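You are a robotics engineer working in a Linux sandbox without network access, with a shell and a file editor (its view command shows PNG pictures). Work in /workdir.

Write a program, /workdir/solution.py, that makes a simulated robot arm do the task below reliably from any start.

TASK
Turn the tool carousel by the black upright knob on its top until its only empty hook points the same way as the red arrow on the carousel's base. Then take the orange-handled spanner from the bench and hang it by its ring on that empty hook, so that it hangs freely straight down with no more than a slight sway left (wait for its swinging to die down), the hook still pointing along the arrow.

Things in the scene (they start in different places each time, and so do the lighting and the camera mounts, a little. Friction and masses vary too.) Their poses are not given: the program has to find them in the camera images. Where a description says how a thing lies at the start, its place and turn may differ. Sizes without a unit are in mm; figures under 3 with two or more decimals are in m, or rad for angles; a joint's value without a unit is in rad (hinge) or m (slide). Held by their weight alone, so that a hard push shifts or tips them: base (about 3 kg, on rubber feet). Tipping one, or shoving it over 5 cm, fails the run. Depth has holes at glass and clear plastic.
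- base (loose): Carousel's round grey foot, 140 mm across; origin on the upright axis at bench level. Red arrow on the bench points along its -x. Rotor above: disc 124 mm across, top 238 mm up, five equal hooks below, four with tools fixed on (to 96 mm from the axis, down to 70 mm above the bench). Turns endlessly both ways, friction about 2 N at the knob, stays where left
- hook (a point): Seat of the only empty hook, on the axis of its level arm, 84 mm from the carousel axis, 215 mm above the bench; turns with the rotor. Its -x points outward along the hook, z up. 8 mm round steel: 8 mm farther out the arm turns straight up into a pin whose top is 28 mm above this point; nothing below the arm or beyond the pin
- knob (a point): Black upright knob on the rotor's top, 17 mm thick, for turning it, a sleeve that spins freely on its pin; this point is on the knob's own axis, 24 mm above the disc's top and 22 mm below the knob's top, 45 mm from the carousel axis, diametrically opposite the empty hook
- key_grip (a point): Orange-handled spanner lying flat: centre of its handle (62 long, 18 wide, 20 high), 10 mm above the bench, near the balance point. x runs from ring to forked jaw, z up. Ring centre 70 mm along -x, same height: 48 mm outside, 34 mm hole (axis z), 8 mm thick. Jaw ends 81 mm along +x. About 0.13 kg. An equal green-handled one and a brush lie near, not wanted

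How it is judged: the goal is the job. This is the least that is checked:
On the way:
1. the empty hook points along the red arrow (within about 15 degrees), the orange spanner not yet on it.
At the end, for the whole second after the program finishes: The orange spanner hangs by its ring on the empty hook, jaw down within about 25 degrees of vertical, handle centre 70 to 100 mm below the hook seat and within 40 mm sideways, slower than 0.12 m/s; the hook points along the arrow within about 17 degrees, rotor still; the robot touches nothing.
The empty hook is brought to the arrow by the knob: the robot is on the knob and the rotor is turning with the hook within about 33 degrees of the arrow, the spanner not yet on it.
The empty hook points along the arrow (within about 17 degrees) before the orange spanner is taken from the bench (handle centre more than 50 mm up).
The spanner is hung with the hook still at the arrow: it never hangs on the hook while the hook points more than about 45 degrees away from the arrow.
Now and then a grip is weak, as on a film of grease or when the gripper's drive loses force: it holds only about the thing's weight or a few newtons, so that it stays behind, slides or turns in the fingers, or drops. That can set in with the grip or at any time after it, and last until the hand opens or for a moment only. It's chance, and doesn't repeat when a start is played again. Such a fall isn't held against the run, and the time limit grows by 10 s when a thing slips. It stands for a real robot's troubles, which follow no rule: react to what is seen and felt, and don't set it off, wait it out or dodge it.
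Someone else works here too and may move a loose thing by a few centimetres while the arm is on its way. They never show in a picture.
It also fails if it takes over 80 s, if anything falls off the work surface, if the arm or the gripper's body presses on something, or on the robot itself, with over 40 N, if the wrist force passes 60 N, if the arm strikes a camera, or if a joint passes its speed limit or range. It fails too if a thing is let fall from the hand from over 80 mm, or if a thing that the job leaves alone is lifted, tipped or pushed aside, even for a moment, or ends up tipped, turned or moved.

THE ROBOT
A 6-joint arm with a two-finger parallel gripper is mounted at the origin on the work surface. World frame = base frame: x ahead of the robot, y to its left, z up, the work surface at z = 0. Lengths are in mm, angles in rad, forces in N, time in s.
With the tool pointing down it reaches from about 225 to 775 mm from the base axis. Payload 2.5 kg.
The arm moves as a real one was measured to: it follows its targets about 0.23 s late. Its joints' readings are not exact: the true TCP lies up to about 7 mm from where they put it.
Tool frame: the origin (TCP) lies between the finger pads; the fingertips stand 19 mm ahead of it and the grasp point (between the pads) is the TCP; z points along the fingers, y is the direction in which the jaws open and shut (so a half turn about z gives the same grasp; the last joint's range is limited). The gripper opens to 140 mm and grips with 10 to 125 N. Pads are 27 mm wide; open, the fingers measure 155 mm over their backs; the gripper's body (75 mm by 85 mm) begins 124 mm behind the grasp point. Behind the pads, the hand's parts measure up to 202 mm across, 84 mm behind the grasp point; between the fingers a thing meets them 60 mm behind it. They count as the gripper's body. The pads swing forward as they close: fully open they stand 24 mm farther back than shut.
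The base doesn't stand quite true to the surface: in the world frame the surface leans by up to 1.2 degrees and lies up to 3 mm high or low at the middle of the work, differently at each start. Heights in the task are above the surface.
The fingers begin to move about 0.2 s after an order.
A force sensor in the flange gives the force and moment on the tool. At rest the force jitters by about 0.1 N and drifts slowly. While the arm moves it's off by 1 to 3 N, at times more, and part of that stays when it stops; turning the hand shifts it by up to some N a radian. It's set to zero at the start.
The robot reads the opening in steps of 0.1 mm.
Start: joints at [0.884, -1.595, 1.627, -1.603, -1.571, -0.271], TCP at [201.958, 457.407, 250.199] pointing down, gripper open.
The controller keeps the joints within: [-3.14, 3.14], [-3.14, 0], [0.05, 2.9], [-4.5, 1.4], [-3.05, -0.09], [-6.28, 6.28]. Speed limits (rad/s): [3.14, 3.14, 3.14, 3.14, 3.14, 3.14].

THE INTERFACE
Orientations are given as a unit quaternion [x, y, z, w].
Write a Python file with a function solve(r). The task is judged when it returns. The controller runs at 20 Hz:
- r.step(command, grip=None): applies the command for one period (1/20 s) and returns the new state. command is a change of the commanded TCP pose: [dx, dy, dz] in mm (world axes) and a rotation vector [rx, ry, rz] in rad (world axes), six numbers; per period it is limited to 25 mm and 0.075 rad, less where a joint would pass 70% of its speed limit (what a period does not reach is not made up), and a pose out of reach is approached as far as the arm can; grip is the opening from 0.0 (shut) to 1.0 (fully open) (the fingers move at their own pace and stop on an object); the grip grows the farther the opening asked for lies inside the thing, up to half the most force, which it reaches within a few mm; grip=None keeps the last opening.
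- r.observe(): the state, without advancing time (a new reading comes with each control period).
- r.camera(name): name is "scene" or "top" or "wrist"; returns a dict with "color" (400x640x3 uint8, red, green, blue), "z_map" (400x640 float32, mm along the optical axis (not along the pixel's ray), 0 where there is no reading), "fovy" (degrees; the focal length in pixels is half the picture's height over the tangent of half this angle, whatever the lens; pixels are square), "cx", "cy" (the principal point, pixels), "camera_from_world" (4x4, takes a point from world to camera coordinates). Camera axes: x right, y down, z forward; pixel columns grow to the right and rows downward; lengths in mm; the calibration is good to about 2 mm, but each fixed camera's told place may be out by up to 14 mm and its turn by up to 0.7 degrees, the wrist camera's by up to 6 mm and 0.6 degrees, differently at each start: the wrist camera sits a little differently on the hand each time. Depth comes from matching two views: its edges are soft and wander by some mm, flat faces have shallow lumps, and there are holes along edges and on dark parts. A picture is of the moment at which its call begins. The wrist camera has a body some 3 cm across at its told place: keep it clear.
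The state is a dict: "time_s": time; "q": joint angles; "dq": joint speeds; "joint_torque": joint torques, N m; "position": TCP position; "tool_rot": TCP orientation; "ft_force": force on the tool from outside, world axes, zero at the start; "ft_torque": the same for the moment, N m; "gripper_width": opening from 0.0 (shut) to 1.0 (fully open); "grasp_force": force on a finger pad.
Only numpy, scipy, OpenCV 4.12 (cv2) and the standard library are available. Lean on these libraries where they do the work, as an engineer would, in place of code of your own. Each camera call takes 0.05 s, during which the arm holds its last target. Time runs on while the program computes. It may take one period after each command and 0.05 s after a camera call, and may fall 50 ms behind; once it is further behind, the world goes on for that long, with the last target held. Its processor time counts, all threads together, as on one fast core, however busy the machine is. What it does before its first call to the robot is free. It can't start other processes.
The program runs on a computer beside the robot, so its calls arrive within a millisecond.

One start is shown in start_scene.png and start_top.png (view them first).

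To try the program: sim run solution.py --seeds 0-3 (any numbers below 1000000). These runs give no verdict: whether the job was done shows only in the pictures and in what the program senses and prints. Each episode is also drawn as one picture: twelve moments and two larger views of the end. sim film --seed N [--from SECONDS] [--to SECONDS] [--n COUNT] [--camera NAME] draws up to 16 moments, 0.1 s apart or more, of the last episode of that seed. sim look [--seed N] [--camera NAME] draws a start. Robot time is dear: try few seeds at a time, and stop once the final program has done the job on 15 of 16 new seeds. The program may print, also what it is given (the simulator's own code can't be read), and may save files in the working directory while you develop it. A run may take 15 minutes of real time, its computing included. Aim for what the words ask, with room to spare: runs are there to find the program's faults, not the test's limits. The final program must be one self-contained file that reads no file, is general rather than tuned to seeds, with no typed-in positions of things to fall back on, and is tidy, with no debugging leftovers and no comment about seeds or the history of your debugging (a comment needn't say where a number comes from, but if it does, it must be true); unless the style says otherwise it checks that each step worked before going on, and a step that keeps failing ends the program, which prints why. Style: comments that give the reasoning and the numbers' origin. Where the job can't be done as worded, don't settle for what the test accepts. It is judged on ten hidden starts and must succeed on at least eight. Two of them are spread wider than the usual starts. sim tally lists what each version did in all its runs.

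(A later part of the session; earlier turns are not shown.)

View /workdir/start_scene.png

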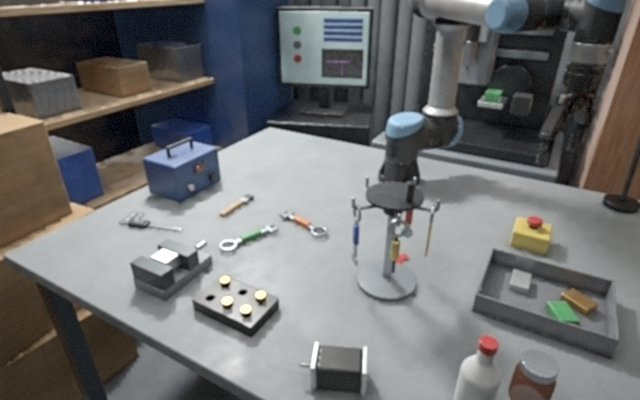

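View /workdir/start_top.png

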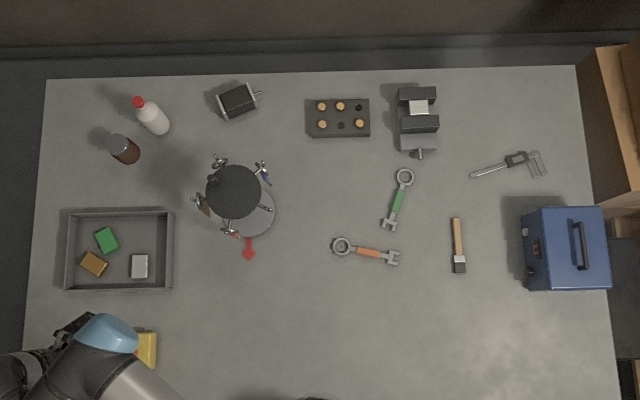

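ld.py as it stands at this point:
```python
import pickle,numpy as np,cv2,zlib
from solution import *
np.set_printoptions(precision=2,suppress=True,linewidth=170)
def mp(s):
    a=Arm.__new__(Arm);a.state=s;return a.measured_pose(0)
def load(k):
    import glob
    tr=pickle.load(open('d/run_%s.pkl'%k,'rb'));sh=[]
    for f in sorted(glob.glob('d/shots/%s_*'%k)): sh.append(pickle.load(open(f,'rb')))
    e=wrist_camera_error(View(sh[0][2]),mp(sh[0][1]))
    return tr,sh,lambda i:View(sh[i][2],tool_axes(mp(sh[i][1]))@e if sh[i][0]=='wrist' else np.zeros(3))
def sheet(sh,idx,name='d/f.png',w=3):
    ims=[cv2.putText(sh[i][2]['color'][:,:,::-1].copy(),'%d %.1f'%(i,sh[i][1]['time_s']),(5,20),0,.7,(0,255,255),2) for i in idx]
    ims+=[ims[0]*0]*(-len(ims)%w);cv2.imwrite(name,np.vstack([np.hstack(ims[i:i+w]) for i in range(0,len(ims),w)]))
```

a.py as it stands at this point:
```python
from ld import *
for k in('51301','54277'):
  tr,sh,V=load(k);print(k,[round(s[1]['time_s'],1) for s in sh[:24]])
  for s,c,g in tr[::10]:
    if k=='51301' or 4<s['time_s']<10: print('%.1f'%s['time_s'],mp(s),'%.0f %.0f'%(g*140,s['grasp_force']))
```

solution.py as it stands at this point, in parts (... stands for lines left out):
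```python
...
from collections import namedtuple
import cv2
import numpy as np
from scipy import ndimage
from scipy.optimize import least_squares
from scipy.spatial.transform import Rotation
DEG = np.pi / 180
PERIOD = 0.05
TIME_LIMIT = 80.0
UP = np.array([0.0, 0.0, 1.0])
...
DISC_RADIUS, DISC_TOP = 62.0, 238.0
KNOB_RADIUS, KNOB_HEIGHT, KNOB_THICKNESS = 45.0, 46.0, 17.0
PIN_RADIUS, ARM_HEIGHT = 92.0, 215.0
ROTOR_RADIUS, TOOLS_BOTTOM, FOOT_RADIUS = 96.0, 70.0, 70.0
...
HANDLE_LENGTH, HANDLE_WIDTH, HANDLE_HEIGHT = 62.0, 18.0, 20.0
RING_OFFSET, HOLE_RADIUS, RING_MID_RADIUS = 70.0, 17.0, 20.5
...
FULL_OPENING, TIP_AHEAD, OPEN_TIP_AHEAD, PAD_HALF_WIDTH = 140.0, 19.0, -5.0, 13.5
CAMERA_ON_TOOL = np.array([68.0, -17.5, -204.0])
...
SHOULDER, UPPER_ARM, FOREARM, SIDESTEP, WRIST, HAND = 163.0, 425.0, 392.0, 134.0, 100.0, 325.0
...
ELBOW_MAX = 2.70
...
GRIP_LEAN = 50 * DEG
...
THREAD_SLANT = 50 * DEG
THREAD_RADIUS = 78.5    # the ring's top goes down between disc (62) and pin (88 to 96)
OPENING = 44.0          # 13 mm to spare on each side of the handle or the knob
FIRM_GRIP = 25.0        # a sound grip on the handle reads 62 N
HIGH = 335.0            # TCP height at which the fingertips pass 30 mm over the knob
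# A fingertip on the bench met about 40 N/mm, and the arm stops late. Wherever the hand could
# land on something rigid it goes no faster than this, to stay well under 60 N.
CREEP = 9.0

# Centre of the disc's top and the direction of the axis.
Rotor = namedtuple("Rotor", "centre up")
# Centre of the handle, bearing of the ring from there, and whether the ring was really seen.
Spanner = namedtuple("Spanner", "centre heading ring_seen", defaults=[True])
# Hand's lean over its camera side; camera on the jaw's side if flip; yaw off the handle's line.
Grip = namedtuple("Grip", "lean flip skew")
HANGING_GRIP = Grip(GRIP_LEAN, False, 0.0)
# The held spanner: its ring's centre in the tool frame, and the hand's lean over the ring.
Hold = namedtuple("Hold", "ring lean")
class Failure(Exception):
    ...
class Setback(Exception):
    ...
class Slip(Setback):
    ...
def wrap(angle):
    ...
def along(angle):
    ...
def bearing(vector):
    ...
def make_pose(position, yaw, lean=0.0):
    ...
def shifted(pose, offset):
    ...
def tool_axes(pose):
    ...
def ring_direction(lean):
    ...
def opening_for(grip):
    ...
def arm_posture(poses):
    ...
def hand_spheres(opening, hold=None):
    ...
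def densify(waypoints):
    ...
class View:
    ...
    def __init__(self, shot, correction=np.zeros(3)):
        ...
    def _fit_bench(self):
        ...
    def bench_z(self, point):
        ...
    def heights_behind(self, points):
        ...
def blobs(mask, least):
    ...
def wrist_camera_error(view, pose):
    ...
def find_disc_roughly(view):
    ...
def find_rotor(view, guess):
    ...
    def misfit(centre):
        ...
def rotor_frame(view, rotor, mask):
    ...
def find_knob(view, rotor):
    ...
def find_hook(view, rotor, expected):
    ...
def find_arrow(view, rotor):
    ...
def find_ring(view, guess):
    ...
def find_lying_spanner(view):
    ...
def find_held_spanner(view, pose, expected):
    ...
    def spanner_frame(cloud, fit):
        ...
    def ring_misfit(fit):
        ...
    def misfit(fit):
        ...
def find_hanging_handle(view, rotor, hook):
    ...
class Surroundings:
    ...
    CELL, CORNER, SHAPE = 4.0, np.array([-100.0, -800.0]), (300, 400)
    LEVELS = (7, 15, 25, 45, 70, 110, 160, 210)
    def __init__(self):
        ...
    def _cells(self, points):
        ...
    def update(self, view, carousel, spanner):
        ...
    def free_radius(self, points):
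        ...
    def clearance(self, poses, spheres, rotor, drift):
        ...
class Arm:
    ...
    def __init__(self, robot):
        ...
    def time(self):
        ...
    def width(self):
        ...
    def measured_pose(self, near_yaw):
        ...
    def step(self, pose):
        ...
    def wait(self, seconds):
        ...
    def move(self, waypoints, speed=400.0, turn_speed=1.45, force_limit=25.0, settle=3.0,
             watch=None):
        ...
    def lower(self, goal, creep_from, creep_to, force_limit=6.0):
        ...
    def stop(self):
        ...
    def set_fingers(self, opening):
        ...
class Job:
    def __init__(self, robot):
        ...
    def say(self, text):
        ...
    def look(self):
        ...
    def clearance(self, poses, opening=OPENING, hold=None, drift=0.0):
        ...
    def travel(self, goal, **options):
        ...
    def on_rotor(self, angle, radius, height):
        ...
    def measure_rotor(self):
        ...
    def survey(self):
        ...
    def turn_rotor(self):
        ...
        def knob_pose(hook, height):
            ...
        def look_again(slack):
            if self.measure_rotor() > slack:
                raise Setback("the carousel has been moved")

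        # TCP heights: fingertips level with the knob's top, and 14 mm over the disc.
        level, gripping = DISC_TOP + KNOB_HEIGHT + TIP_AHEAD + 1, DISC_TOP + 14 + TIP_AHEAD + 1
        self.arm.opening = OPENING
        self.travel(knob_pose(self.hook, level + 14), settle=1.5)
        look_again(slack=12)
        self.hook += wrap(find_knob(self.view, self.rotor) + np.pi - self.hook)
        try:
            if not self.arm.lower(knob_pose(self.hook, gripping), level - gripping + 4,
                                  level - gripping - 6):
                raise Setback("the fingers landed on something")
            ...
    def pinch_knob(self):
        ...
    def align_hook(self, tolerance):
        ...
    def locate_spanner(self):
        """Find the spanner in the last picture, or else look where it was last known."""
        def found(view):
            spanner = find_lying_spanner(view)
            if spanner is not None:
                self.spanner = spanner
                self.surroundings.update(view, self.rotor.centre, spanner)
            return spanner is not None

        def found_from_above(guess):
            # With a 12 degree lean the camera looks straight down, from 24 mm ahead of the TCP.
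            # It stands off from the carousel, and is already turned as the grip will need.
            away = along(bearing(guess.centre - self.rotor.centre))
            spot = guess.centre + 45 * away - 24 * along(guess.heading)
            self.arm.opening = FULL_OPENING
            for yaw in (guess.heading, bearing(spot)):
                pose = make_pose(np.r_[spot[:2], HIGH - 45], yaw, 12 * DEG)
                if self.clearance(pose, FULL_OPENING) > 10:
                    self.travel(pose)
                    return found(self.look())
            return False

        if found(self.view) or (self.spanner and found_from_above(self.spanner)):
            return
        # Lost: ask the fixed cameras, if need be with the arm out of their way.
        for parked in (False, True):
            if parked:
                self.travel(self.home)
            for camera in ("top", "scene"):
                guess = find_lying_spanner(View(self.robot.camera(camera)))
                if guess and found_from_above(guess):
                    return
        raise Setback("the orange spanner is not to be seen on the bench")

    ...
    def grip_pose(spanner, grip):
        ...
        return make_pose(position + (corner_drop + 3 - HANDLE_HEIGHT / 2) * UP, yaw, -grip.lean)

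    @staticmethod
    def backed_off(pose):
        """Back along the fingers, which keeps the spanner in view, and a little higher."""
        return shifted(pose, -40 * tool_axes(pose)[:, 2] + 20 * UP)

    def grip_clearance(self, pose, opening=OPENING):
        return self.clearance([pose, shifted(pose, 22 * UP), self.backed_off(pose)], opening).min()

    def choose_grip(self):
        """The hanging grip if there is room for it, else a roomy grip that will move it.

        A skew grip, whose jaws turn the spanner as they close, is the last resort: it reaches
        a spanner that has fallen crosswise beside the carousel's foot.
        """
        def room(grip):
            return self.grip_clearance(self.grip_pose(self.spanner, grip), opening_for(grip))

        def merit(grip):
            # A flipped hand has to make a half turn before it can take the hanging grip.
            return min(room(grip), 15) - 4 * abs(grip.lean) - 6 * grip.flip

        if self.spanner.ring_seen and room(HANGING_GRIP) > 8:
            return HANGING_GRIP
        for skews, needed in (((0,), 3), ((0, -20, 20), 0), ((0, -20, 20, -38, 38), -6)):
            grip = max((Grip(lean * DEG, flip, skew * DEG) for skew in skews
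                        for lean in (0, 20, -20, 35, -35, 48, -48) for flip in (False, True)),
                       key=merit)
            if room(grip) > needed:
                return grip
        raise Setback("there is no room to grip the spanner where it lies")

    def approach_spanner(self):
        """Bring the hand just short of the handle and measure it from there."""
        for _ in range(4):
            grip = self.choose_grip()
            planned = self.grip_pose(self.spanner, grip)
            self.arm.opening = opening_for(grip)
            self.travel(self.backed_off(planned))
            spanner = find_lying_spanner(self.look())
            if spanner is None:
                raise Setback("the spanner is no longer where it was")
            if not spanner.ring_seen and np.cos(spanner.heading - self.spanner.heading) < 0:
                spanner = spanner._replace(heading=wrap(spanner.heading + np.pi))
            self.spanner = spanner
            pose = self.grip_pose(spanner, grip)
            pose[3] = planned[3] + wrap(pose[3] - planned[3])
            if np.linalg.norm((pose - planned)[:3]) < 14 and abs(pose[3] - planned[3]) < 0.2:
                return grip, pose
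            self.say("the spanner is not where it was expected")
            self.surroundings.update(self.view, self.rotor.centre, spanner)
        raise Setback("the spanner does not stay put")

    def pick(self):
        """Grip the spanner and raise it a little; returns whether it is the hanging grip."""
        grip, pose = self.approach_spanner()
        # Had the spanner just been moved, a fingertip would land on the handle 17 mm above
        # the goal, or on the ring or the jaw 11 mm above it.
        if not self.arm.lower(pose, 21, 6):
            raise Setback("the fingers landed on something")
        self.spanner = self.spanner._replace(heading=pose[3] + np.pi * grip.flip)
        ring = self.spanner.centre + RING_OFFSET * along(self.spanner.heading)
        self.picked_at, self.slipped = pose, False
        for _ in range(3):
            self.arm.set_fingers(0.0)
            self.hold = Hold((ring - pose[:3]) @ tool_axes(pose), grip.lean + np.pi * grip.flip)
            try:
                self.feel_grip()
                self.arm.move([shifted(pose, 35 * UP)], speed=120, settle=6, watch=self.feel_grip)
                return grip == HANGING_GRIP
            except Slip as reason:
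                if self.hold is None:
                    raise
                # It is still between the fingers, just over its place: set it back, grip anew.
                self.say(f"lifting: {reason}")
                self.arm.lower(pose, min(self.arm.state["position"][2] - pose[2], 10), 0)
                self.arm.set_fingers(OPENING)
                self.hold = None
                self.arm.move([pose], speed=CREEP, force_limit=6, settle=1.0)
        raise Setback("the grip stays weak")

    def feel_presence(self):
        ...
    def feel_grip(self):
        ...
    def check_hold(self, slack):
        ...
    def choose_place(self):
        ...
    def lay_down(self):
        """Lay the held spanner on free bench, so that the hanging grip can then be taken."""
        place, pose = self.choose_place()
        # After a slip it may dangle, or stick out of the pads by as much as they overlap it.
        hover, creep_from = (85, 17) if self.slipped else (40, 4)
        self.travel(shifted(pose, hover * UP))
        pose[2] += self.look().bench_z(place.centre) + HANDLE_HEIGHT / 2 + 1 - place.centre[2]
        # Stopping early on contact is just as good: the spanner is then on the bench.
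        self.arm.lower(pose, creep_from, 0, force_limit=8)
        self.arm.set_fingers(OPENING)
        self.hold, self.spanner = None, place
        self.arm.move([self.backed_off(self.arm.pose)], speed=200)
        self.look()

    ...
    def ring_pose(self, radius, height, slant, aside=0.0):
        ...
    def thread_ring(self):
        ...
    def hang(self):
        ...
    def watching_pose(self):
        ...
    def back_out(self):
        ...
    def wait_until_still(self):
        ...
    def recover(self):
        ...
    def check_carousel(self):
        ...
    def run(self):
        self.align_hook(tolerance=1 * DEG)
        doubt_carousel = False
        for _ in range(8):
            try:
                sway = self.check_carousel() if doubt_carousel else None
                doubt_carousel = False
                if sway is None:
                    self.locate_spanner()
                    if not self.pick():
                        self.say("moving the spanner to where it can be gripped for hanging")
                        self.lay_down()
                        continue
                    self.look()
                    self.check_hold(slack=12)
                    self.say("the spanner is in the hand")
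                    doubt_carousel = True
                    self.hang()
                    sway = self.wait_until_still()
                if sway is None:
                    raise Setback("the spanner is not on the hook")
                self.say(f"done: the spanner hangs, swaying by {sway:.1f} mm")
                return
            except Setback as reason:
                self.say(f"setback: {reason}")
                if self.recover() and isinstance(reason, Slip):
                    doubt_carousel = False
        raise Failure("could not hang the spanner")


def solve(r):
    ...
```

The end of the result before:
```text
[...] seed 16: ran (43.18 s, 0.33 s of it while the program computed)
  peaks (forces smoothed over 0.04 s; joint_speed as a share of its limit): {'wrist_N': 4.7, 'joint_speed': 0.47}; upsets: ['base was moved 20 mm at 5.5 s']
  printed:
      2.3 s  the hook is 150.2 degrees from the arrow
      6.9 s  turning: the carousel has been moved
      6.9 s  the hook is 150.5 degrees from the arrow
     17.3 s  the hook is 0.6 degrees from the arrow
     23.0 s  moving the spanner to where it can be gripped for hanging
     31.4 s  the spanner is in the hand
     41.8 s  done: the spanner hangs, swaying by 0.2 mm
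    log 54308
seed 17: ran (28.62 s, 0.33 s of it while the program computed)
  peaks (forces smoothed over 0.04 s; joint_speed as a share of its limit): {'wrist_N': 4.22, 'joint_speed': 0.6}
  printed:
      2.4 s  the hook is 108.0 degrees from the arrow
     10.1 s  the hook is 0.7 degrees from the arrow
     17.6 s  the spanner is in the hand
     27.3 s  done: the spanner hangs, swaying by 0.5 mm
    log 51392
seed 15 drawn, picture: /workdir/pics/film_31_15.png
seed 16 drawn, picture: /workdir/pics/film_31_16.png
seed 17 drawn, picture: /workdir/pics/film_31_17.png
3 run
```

```bash
cd /workdir; cat > a.py <<'E'
from ld import *
import sys
tr,sh,V=load(sys.argv[1]);F=np.array([s['ft_force'] for s,c,g in tr]);d=np.linalg.norm(F[4:]-F[:-4],axis=1)
for i in np.flatnonzero(d>6)+4:
    s,c,g=tr[i];print('%.2f'%s['time_s'],mp(s),s['ft_force'],'%.1f %.1f %.1f'%(g*140,s['gripper_width']*140,s['grasp_force']))
print([(i,round(s[1]['time_s'],1)) for i,s in enumerate(sh[:22])]);sheet(sh,range(7,19))
E
python3 a.py 52471
(cat solution.py; cat <<'E'
def solve(r):
    j=Job(r);j.survey();j.locate_spanner();grip,pose=j.approach_spanner();a=j.arm
    pose=shifted(pose,25*along(pose[3]+np.pi/2));print(grip,a.lower(pose,21,6),a.state['position'][2]-pose[2]);a.move([j.backed_off(a.pose)],speed=200)
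E
) > t.py; sim run t.py --seeds 17
```

View /workdir/d/f.png

```text
18.66 [454.62 -34.67  20.6    2.71   0.61] [6.74 0.86 3.81] 0.0 14.4 62.6
18.71 [454.61 -34.65  20.6    2.71   0.61] [6.7  0.91 3.99] 0.0 14.4 62.6
18.81 [454.54 -34.63  20.82   2.71   0.61] [ 5.99  0.87 -4.24] 0.0 14.4 62.0
18.86 [454.48 -34.63  21.6    2.71   0.61] [ 6.51  1.38 -3.84] 0.0 14.4 62.0
18.91 [454.45 -34.62  23.19   2.71   0.61] [ 6.8   1.33 -4.36] 0.0 14.4 62.0
31.11 [334.95   4.43 233.78  -0.04   0.02] [-4.63  3.24 -0.08] 0.0 14.5 61.5
40.50 [421.59  69.94  17.87  -2.98  -0.35] [-2.85  1.81  8.82] 0.0 43.1 14.8
40.55 [422.48  68.11  18.72  -2.98  -0.35] [ -0.09 -15.    13.89] 0.0 34.8 47.9
40.60 [423.02  67.63  19.19  -2.98  -0.35] [ -0.24 -13.15  18.88] 0.0 28.3 48.5
40.65 [423.33  67.94  19.47  -2.98  -0.35] [ 0.17 -8.33 19.51] 0.0 20.6 51.5
40.70 [423.47  68.59  19.61  -2.98  -0.35] [ 0.43 -0.7  21.42] 0.0 15.0 58.0
40.75 [423.56  69.28  19.68  -2.98  -0.35] [ 1.88 -0.29 18.55] 0.0 14.4 61.3
40.80 [423.54  69.3   19.68  -2.98  -0.35] [ 2.06 -0.67 18.09] 0.0 14.4 61.3
40.85 [423.52  69.31  19.65  -2.98  -0.35] [ 2.11 -0.64 17.91] 0.0 14.4 61.3
40.95 [423.19  69.63  19.81  -2.98  -0.35] [ 3.01  2.84 11.31] 0.0 14.4 60.7
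41.00 [422.52  69.86  20.09  -2.98  -0.35] [1.4  3.51 3.78] 0.0 14.3 60.7
41.05 [421.6   70.03  20.87  -2.98  -0.35] [ 0.63  3.9  -1.01] 0.0 14.3 60.7
41.10 [421.33  70.09  23.08  -2.98  -0.35] [ 0.86  3.6  -0.99] 0.0 14.3 60.7
41.15 [421.36  70.12  26.44  -2.98  -0.35] [ 0.96  3.42 -1.12] 0.0 14.3 60.7
43.75 [ 523.45 -100.1    21.63   -3.14   -0.35] [-1.46  3.61  6.47] 0.0 14.3 61.4
43.80 [ 523.66 -100.16   21.53   -3.14   -0.35] [-1.68  4.    8.96] 0.0 14.3 61.7
43.85 [ 523.83 -100.25   21.48   -3.14   -0.35] [-1.99  4.48 10.93] 0.0 14.3 61.8
43.90 [ 523.95 -100.28   21.48   -3.14   -0.35] [-1.97  4.21 10.68] 0.0 14.3 61.8
44.05 [ 523.96 -100.28   21.63   -3.14   -0.35] [1.34 3.66 3.84] 0.0 14.3 61.1
44.10 [ 523.92 -100.26   21.65   -3.14   -0.35] [1.6  3.48 3.31] 0.0 14.3 61.0
53.85 [323.84  38.32 256.85  -0.03   0.21] [-7.86  3.87 -2.39] 0.0 14.6 61.5
59.90 [423.31 179.4  136.74  -0.11   0.7 ] [-6.39  2.2  -3.28] 44.0 24.5 0.0
59.95 [423.25 179.48 136.75  -0.11   0.7 ] [-6.28  2.54 -2.87] 44.0 36.9 0.0
60.00 [423.22 179.52 136.73  -0.11   0.7 ] [-6.47  2.5  -2.68] 44.0 43.8 0.0
60.05 [423.21 179.52 136.74  -0.11   0.7 ] [-6.14  2.47 -2.96] 44.0 44.0 0.0
[(0, 0.0), (1, 0.1), (2, 1.8), (3, 4.1), (4, 6.3), (5, 9.9), (6, 15.7), (7, 22.2), (8, 24.6), (9, 26.2), (10, 29.9), (11, 32.7), (12, 33.9), (13, 37.5), (14, 42.7), (15, 45.7), (16, 48.5), (17, 52.1), (18, 54.3), (19, 55.6), (20, 61.3), (21, 61.4)]
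seed 17: ran (9.4 s)
  peaks (forces smoothed over 0.04 s; joint_speed as a share of its limit): {'wrist_N': 10.86, 'joint_speed': 0.5}
  printed:
    Grip(lean=0.8726646259971648, flip=False, skew=0.0) False 14.148991324192423
seed 17 drawn, picture: /workdir/pics/film_32_17.png
1 run
```

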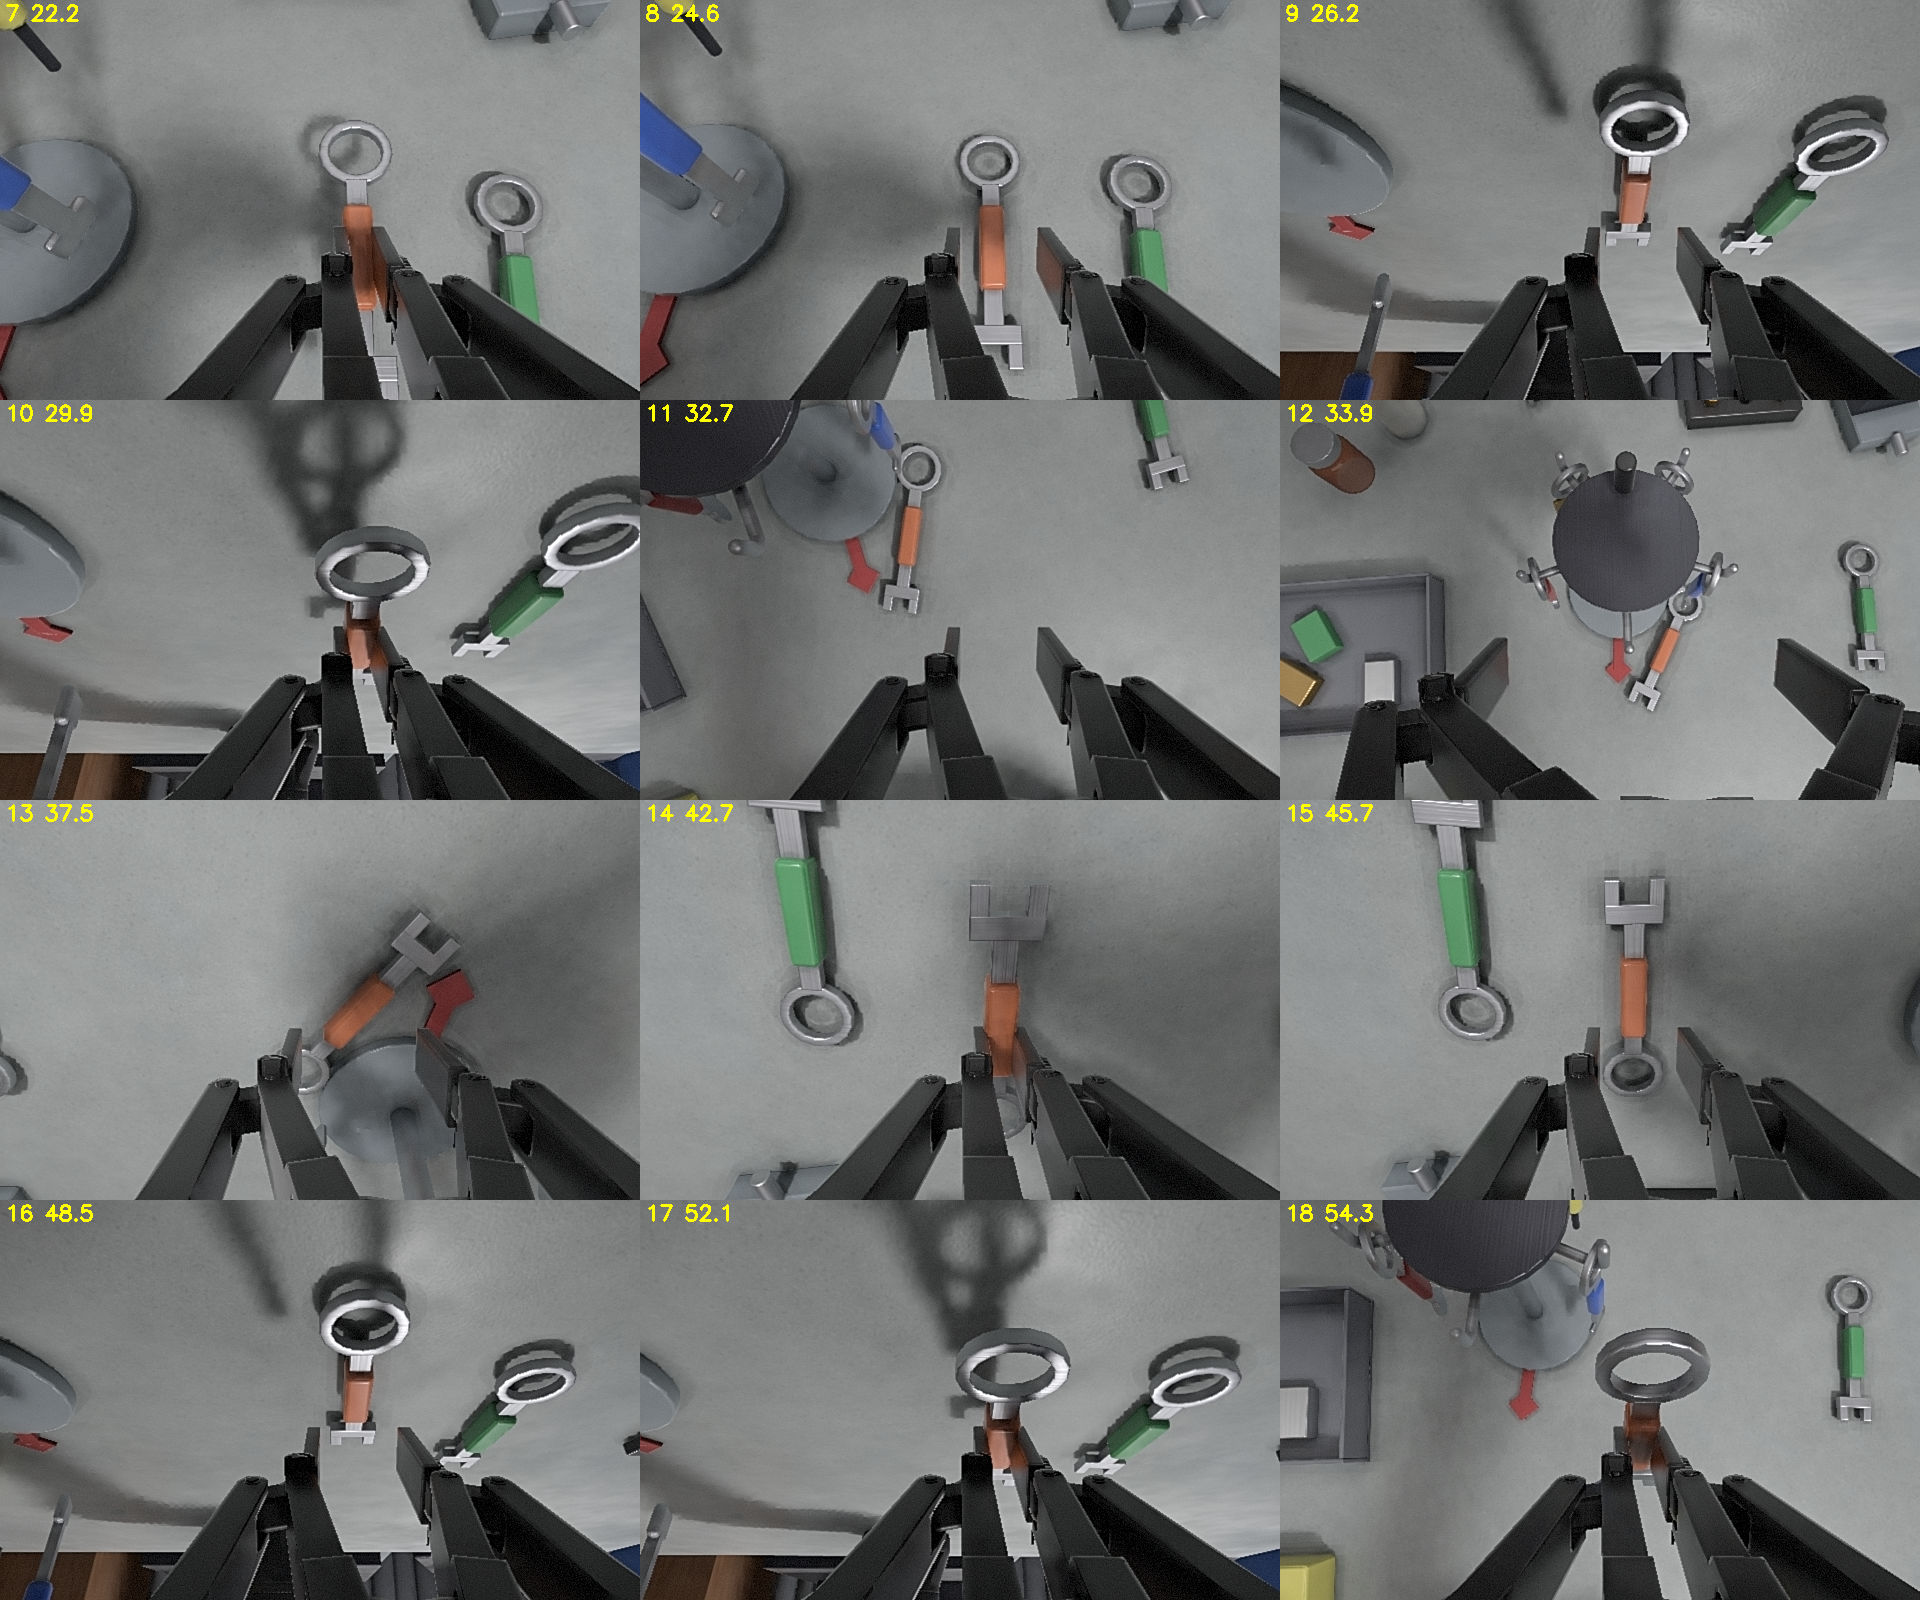

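```bash
cd /workdir; python3 - <<'E'
s=open('solution.py').read()
def rep(a,b):
    global s
    assert s.count(a)==1,(s.count(a),a); s=s.replace(a,b)
def between(a,b,new):
    global s
    i=s.index(a);j=s.index(b,i);s=s[:i]+new+s[j:]
rep("CREEP = 9.0\n","""CREEP = 9.0
# With the hand 17 mm above its gripping pose, the fingertips are level with the handle's top.
# Creeping starts 4 mm before that, in case the handle is under them and not between them.
OVER_HANDLE = 21.0
""")
between("        # Had the spanner just been moved","            raise Setback(\"the fingers landed",'''        # The spanner may just have been moved: creep until past the top of its ring and jaw too.
        if not self.arm.lower(pose, OVER_HANDLE, 6):
''')
between("                self.arm.lower(pose, min(","                self.arm.move([pose], speed=CREEP",'''                self.arm.stop()
                self.feel_presence()
                self.arm.lower(pose, min(self.arm.pose[2] - pose[2], OVER_HANDLE), 0)
                self.feel_presence()
                self.arm.set_fingers(OPENING)
                self.hold = None
''')
between("        # After a slip it may dangle","        pose[2] += self.look()",'''        # After a slip it may dangle by its length from the grip, 81 mm.
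        self.travel(shifted(pose, (85 if self.slipped else 35) * UP))
''')
rep("self.arm.lower(pose, creep_from, 0, force_limit=8)","self.arm.lower(pose, OVER_HANDLE - 1, 0, force_limit=8)")
rep('''opening=OPENING):
        return self.clearance([pose, shifted(pose, 22 * UP), self.backed_off(pose)], opening).min()''','''opening=OPENING, drift=0.0):
        poses = [pose, shifted(pose, OVER_HANDLE * UP), self.backed_off(pose)]
        return self.clearance(poses, opening, drift=drift).min()''')
rep('''        def room(grip):
            return self.grip_clearance(self.grip_pose(self.spanner, grip), opening_for(grip))''','''        def room(grip, drift=0.0):
            return self.grip_clearance(self.grip_pose(self.spanner, grip), opening_for(grip), drift)''')
rep("min(room(grip), 15) - 4 * abs(grip.lean) - 6 * grip.flip","min(room(grip), 25) - 6 * abs(grip.lean) - 8 * grip.flip")
rep("room(HANGING_GRIP) > 8:","room(HANGING_GRIP, drift=15) > 6:")
rep('''            if np.linalg.norm((pose - planned)[:3]) < 14 and abs(pose[3] - planned[3]) < 0.2:
                return grip, pose
            self.say("the spanner is not where it was expected")
            self.surroundings.update(self.view, self.rotor.centre, spanner)
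''','''            self.surroundings.update(self.view, self.rotor.centre, spanner)
            expected = np.linalg.norm((pose - planned)[:3]) < 14 and abs(pose[3] - planned[3]) < 0.2
            if expected and (grip == HANGING_GRIP or self.choose_grip() != HANGING_GRIP):
                return grip, pose
            self.say("the close look calls for another approach")
''')
rep('''        if found(self.view) or (self.spanner and found_from_above(self.spanner)):
            return
''','''        glimpsed = found(self.view)
        if glimpsed and self.spanner.ring_seen:
            return
        if (self.spanner and found_from_above(self.spanner)) or glimpsed:
            return
''')
rep("self.check_hold(slack=12)","self.check_hold(slack=6)")
open('solution.py','w').write(s)
E
cat > a.py <<'E'
from ld import *
import glob,os
for k in sorted({os.path.basename(f)[:5] for f in glob.glob('d/shots/*')}):
  tr,sh,V=load(k)
  for i,(n,s,c) in enumerate(sh):
    v=V(i)
    if s['grasp_force']>40 and abs(mp(s)[4]+.87)<.05 and s['position'][2]<70:
        h=find_held_spanner(v,mp(s),Hold(np.array([54.4,0,-40.7]),GRIP_LEAN));print(k,i,'held',h and (h.ring-[54.4,0,-40.7],h.lean))
    sp=find_lying_spanner(v)
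    if sp:
        d=v.points-sp.centre;m=(abs(d@along(sp.heading))<25)&(abs(d@along(sp.heading+np.pi/2))<6)&(v.height>16)&(v.height<25)&v.valid
        hs=cv2.cvtColor(v.colour,cv2.COLOR_RGB2HSV)[m];print(k,i,n,sp.ring_seen,'orange share %.2f'%v.orange[m].mean(),np.percentile(hs,[10,50,90],axis=0).T.ravel())
E
python3 a.py; awk 'length>100' solution.py; sed -n '/^class Job/,$p' solution.py
```

```text
51392 1 top False orange share 1.00 [  8.    9.    9.  110.  124.  131.  158.2 167.  171. ]
51392 6 wrist True orange share 1.00 [  8.   8.   8. 124. 133. 137. 173. 177. 180.]
51392 7 wrist True orange share 1.00 [  7.   8.   8. 100. 117. 128. 178. 189. 200.]
51392 8 held (array([ 2.08,  2.35, -0.43]), np.float64(0.87130133552865))
52441 1 top True orange share 0.77 [  9.   9.   9.  95. 103. 106. 159. 193. 199.]
52441 6 wrist True orange share 1.00 [  8.   8.   8. 117. 124. 128. 181. 186. 190.]
52441 7 wrist True orange share 1.00 [  7.   8.   8. 103. 109. 117. 199. 209. 215.]
52441 8 held (array([-1.95,  0.24,  1.04]), np.float64(0.886035255021664))
52471 1 top False orange share 1.00 [  9.   10.   10.  122.  134.5 141.  172.  179.  182. ]
52471 2 wrist True orange share 1.00 [  8.   9.   9. 125. 133. 136. 198. 204. 206.]
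52471 5 wrist False orange share 1.00 [  8.   9.   9. 124. 129. 133. 218. 223. 226.]
52471 6 wrist True orange share 0.99 [  8.   8.   9. 122. 138. 143. 158. 163. 170.]
52471 8 wrist True orange share 1.00 [  8.   8.   9. 128. 132. 137. 130. 172. 202.]
52471 9 wrist True orange share 0.98 [  7.   8.   8.  98. 108. 122. 171. 179. 185.]
52471 10 held (array([-1.73,  0.05,  2.79]), np.float64(0.8724669806757831))
52471 11 wrist True orange share 1.00 [  9.   9.   9. 132. 140. 145. 171. 176. 182.]
52471 12 wrist False orange share 1.00 [  8.   9.   9. 125. 133. 136. 189. 199. 203.]
52471 13 wrist False orange share 1.00 [  8.   9.   9. 134. 144. 150. 122. 142. 166.]
52471 15 wrist True orange share 1.00 [  8.   8.   9. 130. 135. 140. 158. 168. 176.]
52471 16 wrist True orange share 0.96 [  7.    7.5   8.   92.  106.  122.  170.  179.  187. ]
52471 17 held (array([-2.25,  0.06,  3.1 ]), np.float64(0.8730575844030865))
54308 1 top False orange share 1.00 [  9.    9.    9.  109.1 120.  125.  171.1 183.  190.9]
54308 2 wrist True orange share 0.94 [  7.    8.    8.   84.   95.  101.  188.6 213.  227.8]
54308 9 wrist True orange share 0.81 [  7.   8.   8.  81.  90. 105. 177. 221. 233.]
54308 10 wrist True orange share 0.71 [  7.   8.   8.  74.  95. 109. 184. 196. 203.]
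54308 12 wrist True orange share 0.66 [  7.   7.   8.  70.  91. 106. 185. 194. 202.]
54308 13 wrist True orange share 0.99 [  8.   8.   8. 104. 109. 113. 188. 197. 203.]
54308 14 held (array([-1.96,  0.07,  3.39]), np.float64(0.8678458117317305))
class Job:
    def __init__(self, robot):
        self.robot, self.arm = robot, Arm(robot)
        self.camera_error = np.zeros(3)
        self.camera_error = wrist_camera_error(self.look(), self.arm.pose)
        self.home = self.arm.pose.copy()
        self.surroundings = Surroundings()
        view = View(robot.camera("top"))
        self.rotor = Rotor(find_disc_roughly(view), view.up)
        self.spanner = find_lying_spanner(view)
        self.surroundings.update(view, self.rotor.centre, self.spanner)
        # Bearings from the carousel's axis. The first look is from the robot's side.
        self.arrow, self.hook, self.surveyed_at = bearing(-self.rotor.centre), None, None
        self.hold, self.picked_at, self.slipped = None, None, False

    def say(self, text):
        print(f"{self.arm.time:5.1f} s  {text}")

    def look(self):
        self.arm.state = self.robot.observe()
        self.view_pose = self.arm.measured_pose(self.arm.pose[3])
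        self.view = View(self.robot.camera("wrist"), tool_axes(self.view_pose) @ self.camera_error)
        return self.view

    def clearance(self, poses, opening=OPENING, hold=None, drift=0.0):
        return self.surroundings.clearance(np.atleast_2d(poses), hand_spheres(opening, hold),
                                           self.rotor, drift)

    def travel(self, goal, **options):
        """Go to a pose by the shortest of a few simple routes that keeps clear of things."""
        start, opening = self.arm.pose, max(self.arm.opening, self.arm.width)
        routes = [[goal]]
        for height in (0, 130, 200, 280, HIGH + 30, HIGH + 90):
            for berth in (0, 60, 130):
                corners = []
                for pose in (start, goal):
                    away = along(bearing(pose[:3] - self.rotor.centre))
                    corners.append(shifted(pose, berth * away + max(height - pose[2], 0) * UP))
                # The second route does its turning first, the third last.
                routes += [[*corners, goal], [make_pose(corners[0][:3], *goal[3:]), goal],
                           [corners[0], make_pose(corners[1][:3], *goal[3:] * [1, 0]), goal]]
        routes.sort(key=lambda route: np.linalg.norm(
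            np.diff([start, *route], axis=0) * [1, 1, 1, 250, 250], axis=1).sum())
        # 30 mm covers the corners that the lagging arm cuts; the ends may be tighter.
        ends = self.clearance([start, goal], opening, self.hold, drift=25)
        best, best_spare = None, -np.inf
        for route in routes:
            path = densify([start, *route])[0][::2]
            wanted = 30.0
            for end, gap in zip((start, goal), ends):
                distance = np.linalg.norm((path - end) * [1, 1, 1, 100, 100], axis=1)
                wanted = np.minimum(wanted, gap - 2 + 0.15 * distance)
            spare = (self.clearance(path, opening, self.hold, drift=25) - wanted).min()
            if spare > best_spare:
                best, best_spare = route, spare
            if spare >= 0:
                break
        if best_spare < -15 or self.clearance(goal, opening, self.hold) < -15:
            raise Setback("no clear route")
        if not self.arm.move(best, watch=self.feel_grip if self.hold else None, **options):
            raise Setback("the arm met something on its way")

    # ------------------------------------------------------------ carousel

    def on_rotor(self, angle, radius, height):
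        """World point at this bearing and radius from the axis, and height above the bench."""
        out = along(angle)
        out = out - (out @ self.rotor.up) * self.rotor.up
        return self.rotor.centre + radius * out + (height - DISC_TOP) * self.rotor.up

    def measure_rotor(self):
        """Find the disc in a new picture; returns how far it is from where it was."""
        before = self.rotor.centre
        self.rotor = find_rotor(self.look(), before)
        return np.linalg.norm((self.rotor.centre - before)[:2])

    def survey(self):
        """Measure axis, arrow and hook from above."""
        self.arm.opening = FULL_OPENING
        # From 100 mm outside the axis the arrow shows past the disc. Further tries go round.
        for swing in (0, 0, 60 * DEG, -60 * DEG, 120 * DEG, -120 * DEG, np.pi):
            side = self.arrow + swing
            try:
                self.travel(make_pose(self.on_rotor(side, 100, HIGH + 10), wrap(side + np.pi),
                                      20 * DEG))
                self.measure_rotor()
                self.hook = wrap(find_knob(self.view, self.rotor) + np.pi)
                self.arrow = find_arrow(self.view, self.rotor)
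            except Setback as reason:
                self.say(f"survey: {reason}")
                continue
            self.surroundings.update(self.view, self.rotor.centre, find_lying_spanner(self.view))
            self.surveyed_at = self.rotor.centre
            return
        raise Failure("could not measure the carousel")

    def turn_rotor(self):
        """Take the knob and carry it round the axis until the hook is at the arrow.

        The hand turns with the rotor, its jaws facing along the knob's path. The rotor then
        gives way to the closing jaws, and is pushed by a pad's face even if the grip is weak.
        An 8 degree lean puts the wrist over the axis (45 mm in 325), which saves reach.
        """
        def knob_pose(hook, height):
            return make_pose(self.on_rotor(hook + np.pi, KNOB_RADIUS, height), hook, -8 * DEG)

        def look_again(slack):
            if self.measure_rotor() > slack:
                raise Setback("the carousel has been moved")

        # TCP heights: fingertips level with the knob's top, and 14 mm over the disc.
        level, gripping = DISC_TOP + KNOB_HEIGHT + TIP_AHEAD + 1, DISC_TOP + 14 + TIP_AHEAD + 1
        self.arm.opening = OPENING
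        self.travel(knob_pose(self.hook, level + 14), settle=1.5)
        look_again(slack=12)
        self.hook += wrap(find_knob(self.view, self.rotor) + np.pi - self.hook)
        try:
            if not self.arm.lower(knob_pose(self.hook, gripping), level - gripping + 4,
                                  level - gripping - 6):
                raise Setback("the fingers landed on something")
            look_again(slack=4)
            self.pinch_knob()
            turn = wrap(self.arrow - self.hook)
            arc = self.hook + np.linspace(0, turn, int(abs(turn) / 0.05) + 2)
            if not self.arm.move([knob_pose(hook, gripping) for hook in arc], turn_speed=1.1,
                                 force_limit=9, settle=1.5):
                raise Setback("the knob resists")
        finally:
            self.arm.set_fingers(OPENING)
            self.arm.move([shifted(self.arm.pose, (level + 20 - gripping) * UP)], speed=200)

    def pinch_knob(self):
        """Close only until the pads touch the knob.

        About 8 N sideways at the knob would rock the carousel (30 N of weight, 70 mm foot,
        262 mm up). A light grip lets the knob slide along the pads before that.
        """
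        # Asking for 0.4 mm under the knob's thickness gave 5 N on the pads.
        for bite in (0.2, 0.6, 1.5):
            self.arm.set_fingers(KNOB_THICKNESS - bite)
            if self.arm.state["grasp_force"] > 0.5 or self.arm.width > self.arm.opening + 0.5:
                return
        raise Setback("the knob is not between the fingers")

    def align_hook(self, tolerance):
        """Turn the rotor until the hook is seen to be within the tolerance of the arrow."""
        self.survey()
        for _ in range(6):
            error = abs(wrap(self.arrow - self.hook))
            if error < tolerance and np.linalg.norm(self.rotor.centre - self.surveyed_at) > 10:
                # The arrow goes with the base, which has been moved since it was measured.
                self.survey()
                error = abs(wrap(self.arrow - self.hook))
            self.say(f"the hook is {error / DEG:.1f} degrees from the arrow")
            if error < tolerance:
                return
            try:
                self.turn_rotor()
                tolerance = max(tolerance, 5 * DEG)
            except Setback as reason:
                self.say(f"turning: {reason}")
            try:
                self.measure_rotor()
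                self.hook = wrap(find_knob(self.view, self.rotor) + np.pi)
            except Setback:
                self.survey()
        raise Failure("could not bring the hook to the arrow")

    # ------------------------------------------------------------ picking up

    def locate_spanner(self):
        """Find the spanner in the last picture, or else look where it was last known."""
        def found(view):
            spanner = find_lying_spanner(view)
            if spanner is not None:
                self.spanner = spanner
                self.surroundings.update(view, self.rotor.centre, spanner)
            return spanner is not None

        def found_from_above(guess):
            # With a 12 degree lean the camera looks straight down, from 24 mm ahead of the TCP.
            # It stands off from the carousel, and is already turned as the grip will need.
            away = along(bearing(guess.centre - self.rotor.centre))
            spot = guess.centre + 45 * away - 24 * along(guess.heading)
            self.arm.opening = FULL_OPENING
            for yaw in (guess.heading, bearing(spot)):
                pose = make_pose(np.r_[spot[:2], HIGH - 45], yaw, 12 * DEG)
                if self.clearance(pose, FULL_OPENING) > 10:
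                    self.travel(pose)
                    return found(self.look())
            return False

        glimpsed = found(self.view)
        if glimpsed and self.spanner.ring_seen:
            return
        if (self.spanner and found_from_above(self.spanner)) or glimpsed:
            return
        # Lost: ask the fixed cameras, if need be with the arm out of their way.
        for parked in (False, True):
            if parked:
                self.travel(self.home)
            for camera in ("top", "scene"):
                guess = find_lying_spanner(View(self.robot.camera(camera)))
                if guess and found_from_above(guess):
                    return
        raise Setback("the orange spanner is not to be seen on the bench")

    @staticmethod
    def grip_pose(spanner, grip):
        """Hand pose on the handle, the pads' lowest corner 3 mm above the handle's underside."""
        yaw = wrap(spanner.heading + np.pi * grip.flip + grip.skew)
        corner_drop = TIP_AHEAD * np.cos(grip.lean) + PAD_HALF_WIDTH * abs(np.sin(grip.lean))
        # The part of a leaning pad that overlaps the handle is centred some 4 mm behind the TCP.
        position = spanner.centre + 5 * np.sin(grip.lean) * along(yaw)
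        return make_pose(position + (corner_drop + 3 - HANDLE_HEIGHT / 2) * UP, yaw, -grip.lean)

    @staticmethod
    def backed_off(pose):
        """Back along the fingers, which keeps the spanner in view, and a little higher."""
        return shifted(pose, -40 * tool_axes(pose)[:, 2] + 20 * UP)

    def grip_clearance(self, pose, opening=OPENING, drift=0.0):
        poses = [pose, shifted(pose, OVER_HANDLE * UP), self.backed_off(pose)]
        return self.clearance(poses, opening, drift=drift).min()

    def choose_grip(self):
        """The hanging grip if there is room for it, else a roomy grip that will move it.

        A skew grip, whose jaws turn the spanner as they close, is the last resort: it reaches
        a spanner that has fallen crosswise beside the carousel's foot.
        """
        def room(grip, drift=0.0):
            return self.grip_clearance(self.grip_pose(self.spanner, grip), opening_for(grip), drift)

        def merit(grip):
            # A flipped hand has to make a half turn before it can take the hanging grip.
            return min(room(grip), 25) - 6 * abs(grip.lean) - 8 * grip.flip

        if self.spanner.ring_seen and room(HANGING_GRIP, drift=15) > 6:
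            return HANGING_GRIP
        for skews, needed in (((0,), 3), ((0, -20, 20), 0), ((0, -20, 20, -38, 38), -6)):
            grip = max((Grip(lean * DEG, flip, skew * DEG) for skew in skews
                        for lean in (0, 20, -20, 35, -35, 48, -48) for flip in (False, True)),
                       key=merit)
            if room(grip) > needed:
                return grip
        raise Setback("there is no room to grip the spanner where it lies")

    def approach_spanner(self):
        """Bring the hand just short of the handle and measure it from there."""
        for _ in range(4):
            grip = self.choose_grip()
            planned = self.grip_pose(self.spanner, grip)
            self.arm.opening = opening_for(grip)
            self.travel(self.backed_off(planned))
            spanner = find_lying_spanner(self.look())
            if spanner is None:
                raise Setback("the spanner is no longer where it was")
            if not spanner.ring_seen and np.cos(spanner.heading - self.spanner.heading) < 0:
                spanner = spanner._replace(heading=wrap(spanner.heading + np.pi))
            self.spanner = spanner
            pose = self.grip_pose(spanner, grip)
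            pose[3] = planned[3] + wrap(pose[3] - planned[3])
            self.surroundings.update(self.view, self.rotor.centre, spanner)
            expected = np.linalg.norm((pose - planned)[:3]) < 14 and abs(pose[3] - planned[3]) < 0.2
            if expected and (grip == HANGING_GRIP or self.choose_grip() != HANGING_GRIP):
                return grip, pose
            self.say("the close look calls for another approach")
        raise Setback("the spanner does not stay put")

    def pick(self):
        """Grip the spanner and raise it a little; returns whether it is the hanging grip."""
        grip, pose = self.approach_spanner()
        # The spanner may just have been moved: creep until past the top of its ring and jaw too.
        if not self.arm.lower(pose, OVER_HANDLE, 6):
            raise Setback("the fingers landed on something")
        self.spanner = self.spanner._replace(heading=pose[3] + np.pi * grip.flip)
        ring = self.spanner.centre + RING_OFFSET * along(self.spanner.heading)
        self.picked_at, self.slipped = pose, False
        for _ in range(3):
            self.arm.set_fingers(0.0)
            self.hold = Hold((ring - pose[:3]) @ tool_axes(pose), grip.lean + np.pi * grip.flip)
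            try:
                self.feel_grip()
                self.arm.move([shifted(pose, 35 * UP)], speed=120, settle=6, watch=self.feel_grip)
                return grip == HANGING_GRIP
            except Slip as reason:
                if self.hold is None:
                    raise
                # It is still between the fingers, just over its place: set it back, grip anew.
                self.say(f"lifting: {reason}")
                self.arm.stop()
                self.feel_presence()
                self.arm.lower(pose, min(self.arm.pose[2] - pose[2], OVER_HANDLE), 0)
                self.feel_presence()
                self.arm.set_fingers(OPENING)
                self.hold = None
                self.arm.move([pose], speed=CREEP, force_limit=6, settle=1.0)
        raise Setback("the grip stays weak")

    def feel_presence(self):
        # On the 18 mm handle the opening reads about 14.7 mm, as the pads give.
        if self.arm.width < 8:
            self.hold = None
            self.arm.wait(0.3)
            raise Slip("the spanner is not between the fingers")

    def feel_grip(self):
        self.feel_presence()
        if self.arm.state["grasp_force"] < FIRM_GRIP and not self.slipped:
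            raise Slip("the grip has gone weak")

    def check_hold(self, slack):
        """Measure the spanner in the hand, in the last picture. If its ring has moved by no
        more than the slack, the work goes on with the new measurement."""
        self.feel_presence()
        hold = find_held_spanner(self.view, self.view_pose, self.hold)
        if (hold is None or np.linalg.norm(hold.ring - self.hold.ring) > slack
                or abs(hold.lean - GRIP_LEAN) > 14 * DEG):
            raise Slip("the spanner has slipped in the fingers")
        self.hold = hold

    def choose_place(self):
        """A free place nearby where the hanging grip is easy, and the pose that lays it there."""
        here, picked = self.arm.pose, self.picked_at
        grid = np.mgrid[250:651:25, -400:401:25, 0:360:30].reshape(3, -1).T.astype(float)
        bench = np.c_[grid[:, :2], np.ones(len(grid))] @ self.view.plane
        centres, headings = np.c_[grid[:, :2], bench + HANDLE_HEIGHT / 2], wrap(grid[:, 2] * DEG)
        outline = centres[:, None] + along(headings)[:, None] * np.c_[[-70, -20, 30, 80]]
        free = self.surroundings.free_radius(outline).min(1) > 55
        free &= np.linalg.norm((outline - self.rotor.centre)[..., :2], axis=2).min(1) > 170
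        # Prefer a short carry, and little turning both now and on the way to the hook.
        yaws = wrap(headings + picked[3] - self.spanner.heading)
        cost = (np.linalg.norm(centres[:, :2] - here[:2], axis=1) + 70 * np.abs(yaws - here[3])
                + 50 * np.abs(wrap(headings - self.arrow - np.pi)))
        offset = (picked[:3] - self.spanner.centre) @ tool_axes(picked)
        for index in np.flatnonzero(free)[np.argsort(cost[free])]:
            place = Spanner(centres[index], headings[index])
            pose = make_pose(place.centre, yaws[index], picked[4])
            pose = shifted(pose, tool_axes(pose) @ offset)
            # The hanging grip must stay possible if the spanner lands 15 degrees askew.
            regrips = (self.grip_pose(place, HANGING_GRIP._replace(skew=skew * DEG))
                       for skew in (-15, 15))
            if all(self.grip_clearance(needed) > 22 for needed in (pose, *regrips)):
                return place, pose
        raise Failure("no free place to lay the spanner down")

    def lay_down(self):
        """Lay the held spanner on free bench, so that the hanging grip can then be taken."""
        place, pose = self.choose_place()
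        # After a slip it may dangle by its length from the grip, 81 mm.
        self.travel(shifted(pose, (85 if self.slipped else 35) * UP))
        pose[2] += self.look().bench_z(place.centre) + HANDLE_HEIGHT / 2 + 1 - place.centre[2]
        # Stopping early on contact is just as good: the spanner is then on the bench.
        self.arm.lower(pose, OVER_HANDLE - 1, 0, force_limit=8)
        self.arm.set_fingers(OPENING)
        self.hold, self.spanner = None, place
        self.arm.move([self.backed_off(self.arm.pose)], speed=200)
        self.look()

    # ------------------------------------------------------------ hanging

    def ring_pose(self, radius, height, slant, aside=0.0):
        """Hand pose that puts the top of the ring's hole at this radius and height on the
        hook's side, with the spanner slanting from upright, its jaw away from the carousel."""
        pose = make_pose(np.zeros(3), wrap(self.hook + np.pi), np.pi / 2 - self.hold.lean - slant)
        hole_top = self.hold.ring + HOLE_RADIUS * ring_direction(self.hold.lean)
        target = self.on_rotor(self.hook, radius, height) + aside * along(self.hook + np.pi / 2)
        return shifted(pose, target - tool_axes(pose) @ hole_top)

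    def thread_ring(self):
        """Measure hook and ring in one picture, and lower the slanting ring over the pin."""
        # Look from 60 mm to the side, so that the ring does not hide the hook.
        self.travel(self.ring_pose(118, 335, 22 * DEG, aside=60))
        moved = self.measure_rotor()
        self.check_hold(slack=15)
        self.hook = find_hook(self.view, self.rotor, self.hook)
        if moved > 12:
            self.arrow = find_arrow(self.view, self.rotor)
        if abs(wrap(self.hook - self.arrow)) > 10 * DEG:
            raise Setback("the hook has left the arrow")

        # A last look with the ring's top 29 mm over the pin. From here the hook is nearer than
        # the bench, so even a weak grip goes on for as long as the spanner stays in it.
        if not self.arm.move([self.ring_pose(THREAD_RADIUS, 272, THREAD_SLANT)], speed=180,
                             force_limit=8, settle=1.5, watch=self.feel_presence):
            raise Setback("the ring met something above the hook")
        moved = self.measure_rotor()
        self.check_hold(slack=15)
        if moved > 5:
            raise Setback("the carousel has been moved")
        above = self.ring_pose(THREAD_RADIUS, 272, THREAD_SLANT)
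        if not self.arm.move([above, self.ring_pose(THREAD_RADIUS, 232, THREAD_SLANT)], speed=60,
                             force_limit=5, watch=self.feel_presence):
            self.arm.move([above], speed=80)
            raise Setback("the ring did not go over the pin")

    def hang(self):
        for tries_left in (2, 1, 0):
            try:
                self.thread_ring()
                break
            except Setback as reason:
                if isinstance(reason, Slip) or not tries_left:
                    raise
                self.say(f"threading: {reason}")

        # Swing upright about the ring's top, as far as the elbow allows. Then feel the way down
        # to the hook's arm (top at 219), a little inside the seat so as not to rub on the pin.
        slants = np.arange(0, THREAD_SLANT, DEG)
        seats = np.array([self.ring_pose(81.5, ARM_HEIGHT + 2, slant) for slant in slants])
        last = np.argmax(arm_posture(seats)[1])
        swing = [self.ring_pose(THREAD_RADIUS + 2 * share, 232 - 5 * share,
                                THREAD_SLANT + (slants[last] - THREAD_SLANT) * share)
                 for share in np.linspace(0, 1, 12)]
        if self.arm.move(swing, turn_speed=0.8, force_limit=8, settle=1.0,
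                         watch=self.feel_presence):
            self.arm.move([seats[last]], speed=CREEP, force_limit=3, settle=0.5,
                          watch=self.feel_presence)
        self.arm.set_fingers(OPENING)
        self.hold = None
        self.back_out()

    def watching_pose(self):
        """In front of the hook, leaning towards it as far as there is room for the arm."""
        poses = np.array([make_pose(self.on_rotor(self.hook, 175, 190), wrap(self.hook + np.pi),
                                    lean * DEG) for lean in (22, 15, 8, 0)])
        return poses[np.argmax(arm_posture(poses)[1])]

    def back_out(self):
        """Draw the open fingers straight out from the carousel, raising the wrist as it nears
        the robot's base."""
        pose, watching = self.arm.pose, self.watching_pose()
        clear = make_pose(pose[:3] + 35 * along(self.hook) + 20 * UP, pose[3],
                          min(pose[4], watching[4]))
        self.arm.move([clear, shifted(watching, max(clear[2] - watching[2], 0) * UP)], speed=150,
                      settle=1.0)

    def wait_until_still(self):
        """Watch the handle until it sways by under 1.5 mm (1 degree) either way.

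        Returns the sway, or None if no spanner hangs there.
        """
        track, misses = [], 0
        while misses < 4:
            handle = find_hanging_handle(self.look(), self.rotor, self.hook)
            if handle is None:
                misses += 1
                continue
            misses = 0
            track.append((self.arm.time, *handle[:2]))
            # 1 s is more than a whole swing of a pendulum this short.
            recent = np.array([row[1:] for row in track if row[0] > self.arm.time - 1.0])
            sway = np.ptp(recent, axis=0).max() / 2
            if self.arm.time - track[0][0] > 1.0 and (sway < 1.5 or self.arm.time > TIME_LIMIT - 2):
                # Under a hook turned 10 degrees off, the handle would be 15 mm to the side.
                aside = recent.mean(0) @ along(self.hook + np.pi / 2)[:2]
                if abs(aside) > 15 and self.arm.time < TIME_LIMIT - 8:
                    raise Setback("the spanner does not hang where the hook should be")
                return sway
        return None

    # ------------------------------------------------------------ sequence

    def recover(self):
        """After a setback: put down what is held, and get the open hand clear.

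        Returns whether the spanner was put down in a known place.
        """
        if self.hold is not None:
            try:
                self.slipped = True
                self.lay_down()
                return True
            except Setback as reason:
                self.say(f"laying down: {reason}")
                if self.hold is not None:
                    raise Failure("could not lay the spanner down") from reason
        self.arm.set_fingers(OPENING)
        pose = self.arm.pose
        if pose[2] < 80:
            self.arm.move([self.backed_off(pose)], speed=200)
        elif np.linalg.norm((pose[:3] - self.on_rotor(self.hook, 100, 0))[:2]) < 70:
            self.back_out()
        self.look()
        return False

    def check_carousel(self):
        """After trouble at the carousel the rotor may have been knocked round, and the spanner
        may have caught on the hook. Returns its sway if it hangs there, else None."""
        self.align_hook(tolerance=7 * DEG)
        if find_lying_spanner(self.view) is not None:
            return None
        self.arm.opening = OPENING
        self.travel(self.watching_pose(), settle=1.0)
        return self.wait_until_still()

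    def run(self):
        self.align_hook(tolerance=1 * DEG)
        doubt_carousel = False
        for _ in range(8):
            try:
                sway = self.check_carousel() if doubt_carousel else None
                doubt_carousel = False
                if sway is None:
                    self.locate_spanner()
                    if not self.pick():
                        self.say("moving the spanner to where it can be gripped for hanging")
                        self.lay_down()
                        continue
                    self.look()
                    self.check_hold(slack=6)
                    self.say("the spanner is in the hand")
                    doubt_carousel = True
                    self.hang()
                    sway = self.wait_until_still()
                if sway is None:
                    raise Setback("the spanner is not on the hook")
                self.say(f"done: the spanner hangs, swaying by {sway:.1f} mm")
                return
            except Setback as reason:
                self.say(f"setback: {reason}")
                if self.recover() and isinstance(reason, Slip):
                    doubt_carousel = False
        raise Failure("could not hang the spanner")


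def solve(r):
    try:
        Job(r).run()
    except (Failure, Setback) as reason:
        print(f"Giving up: {reason}")
```

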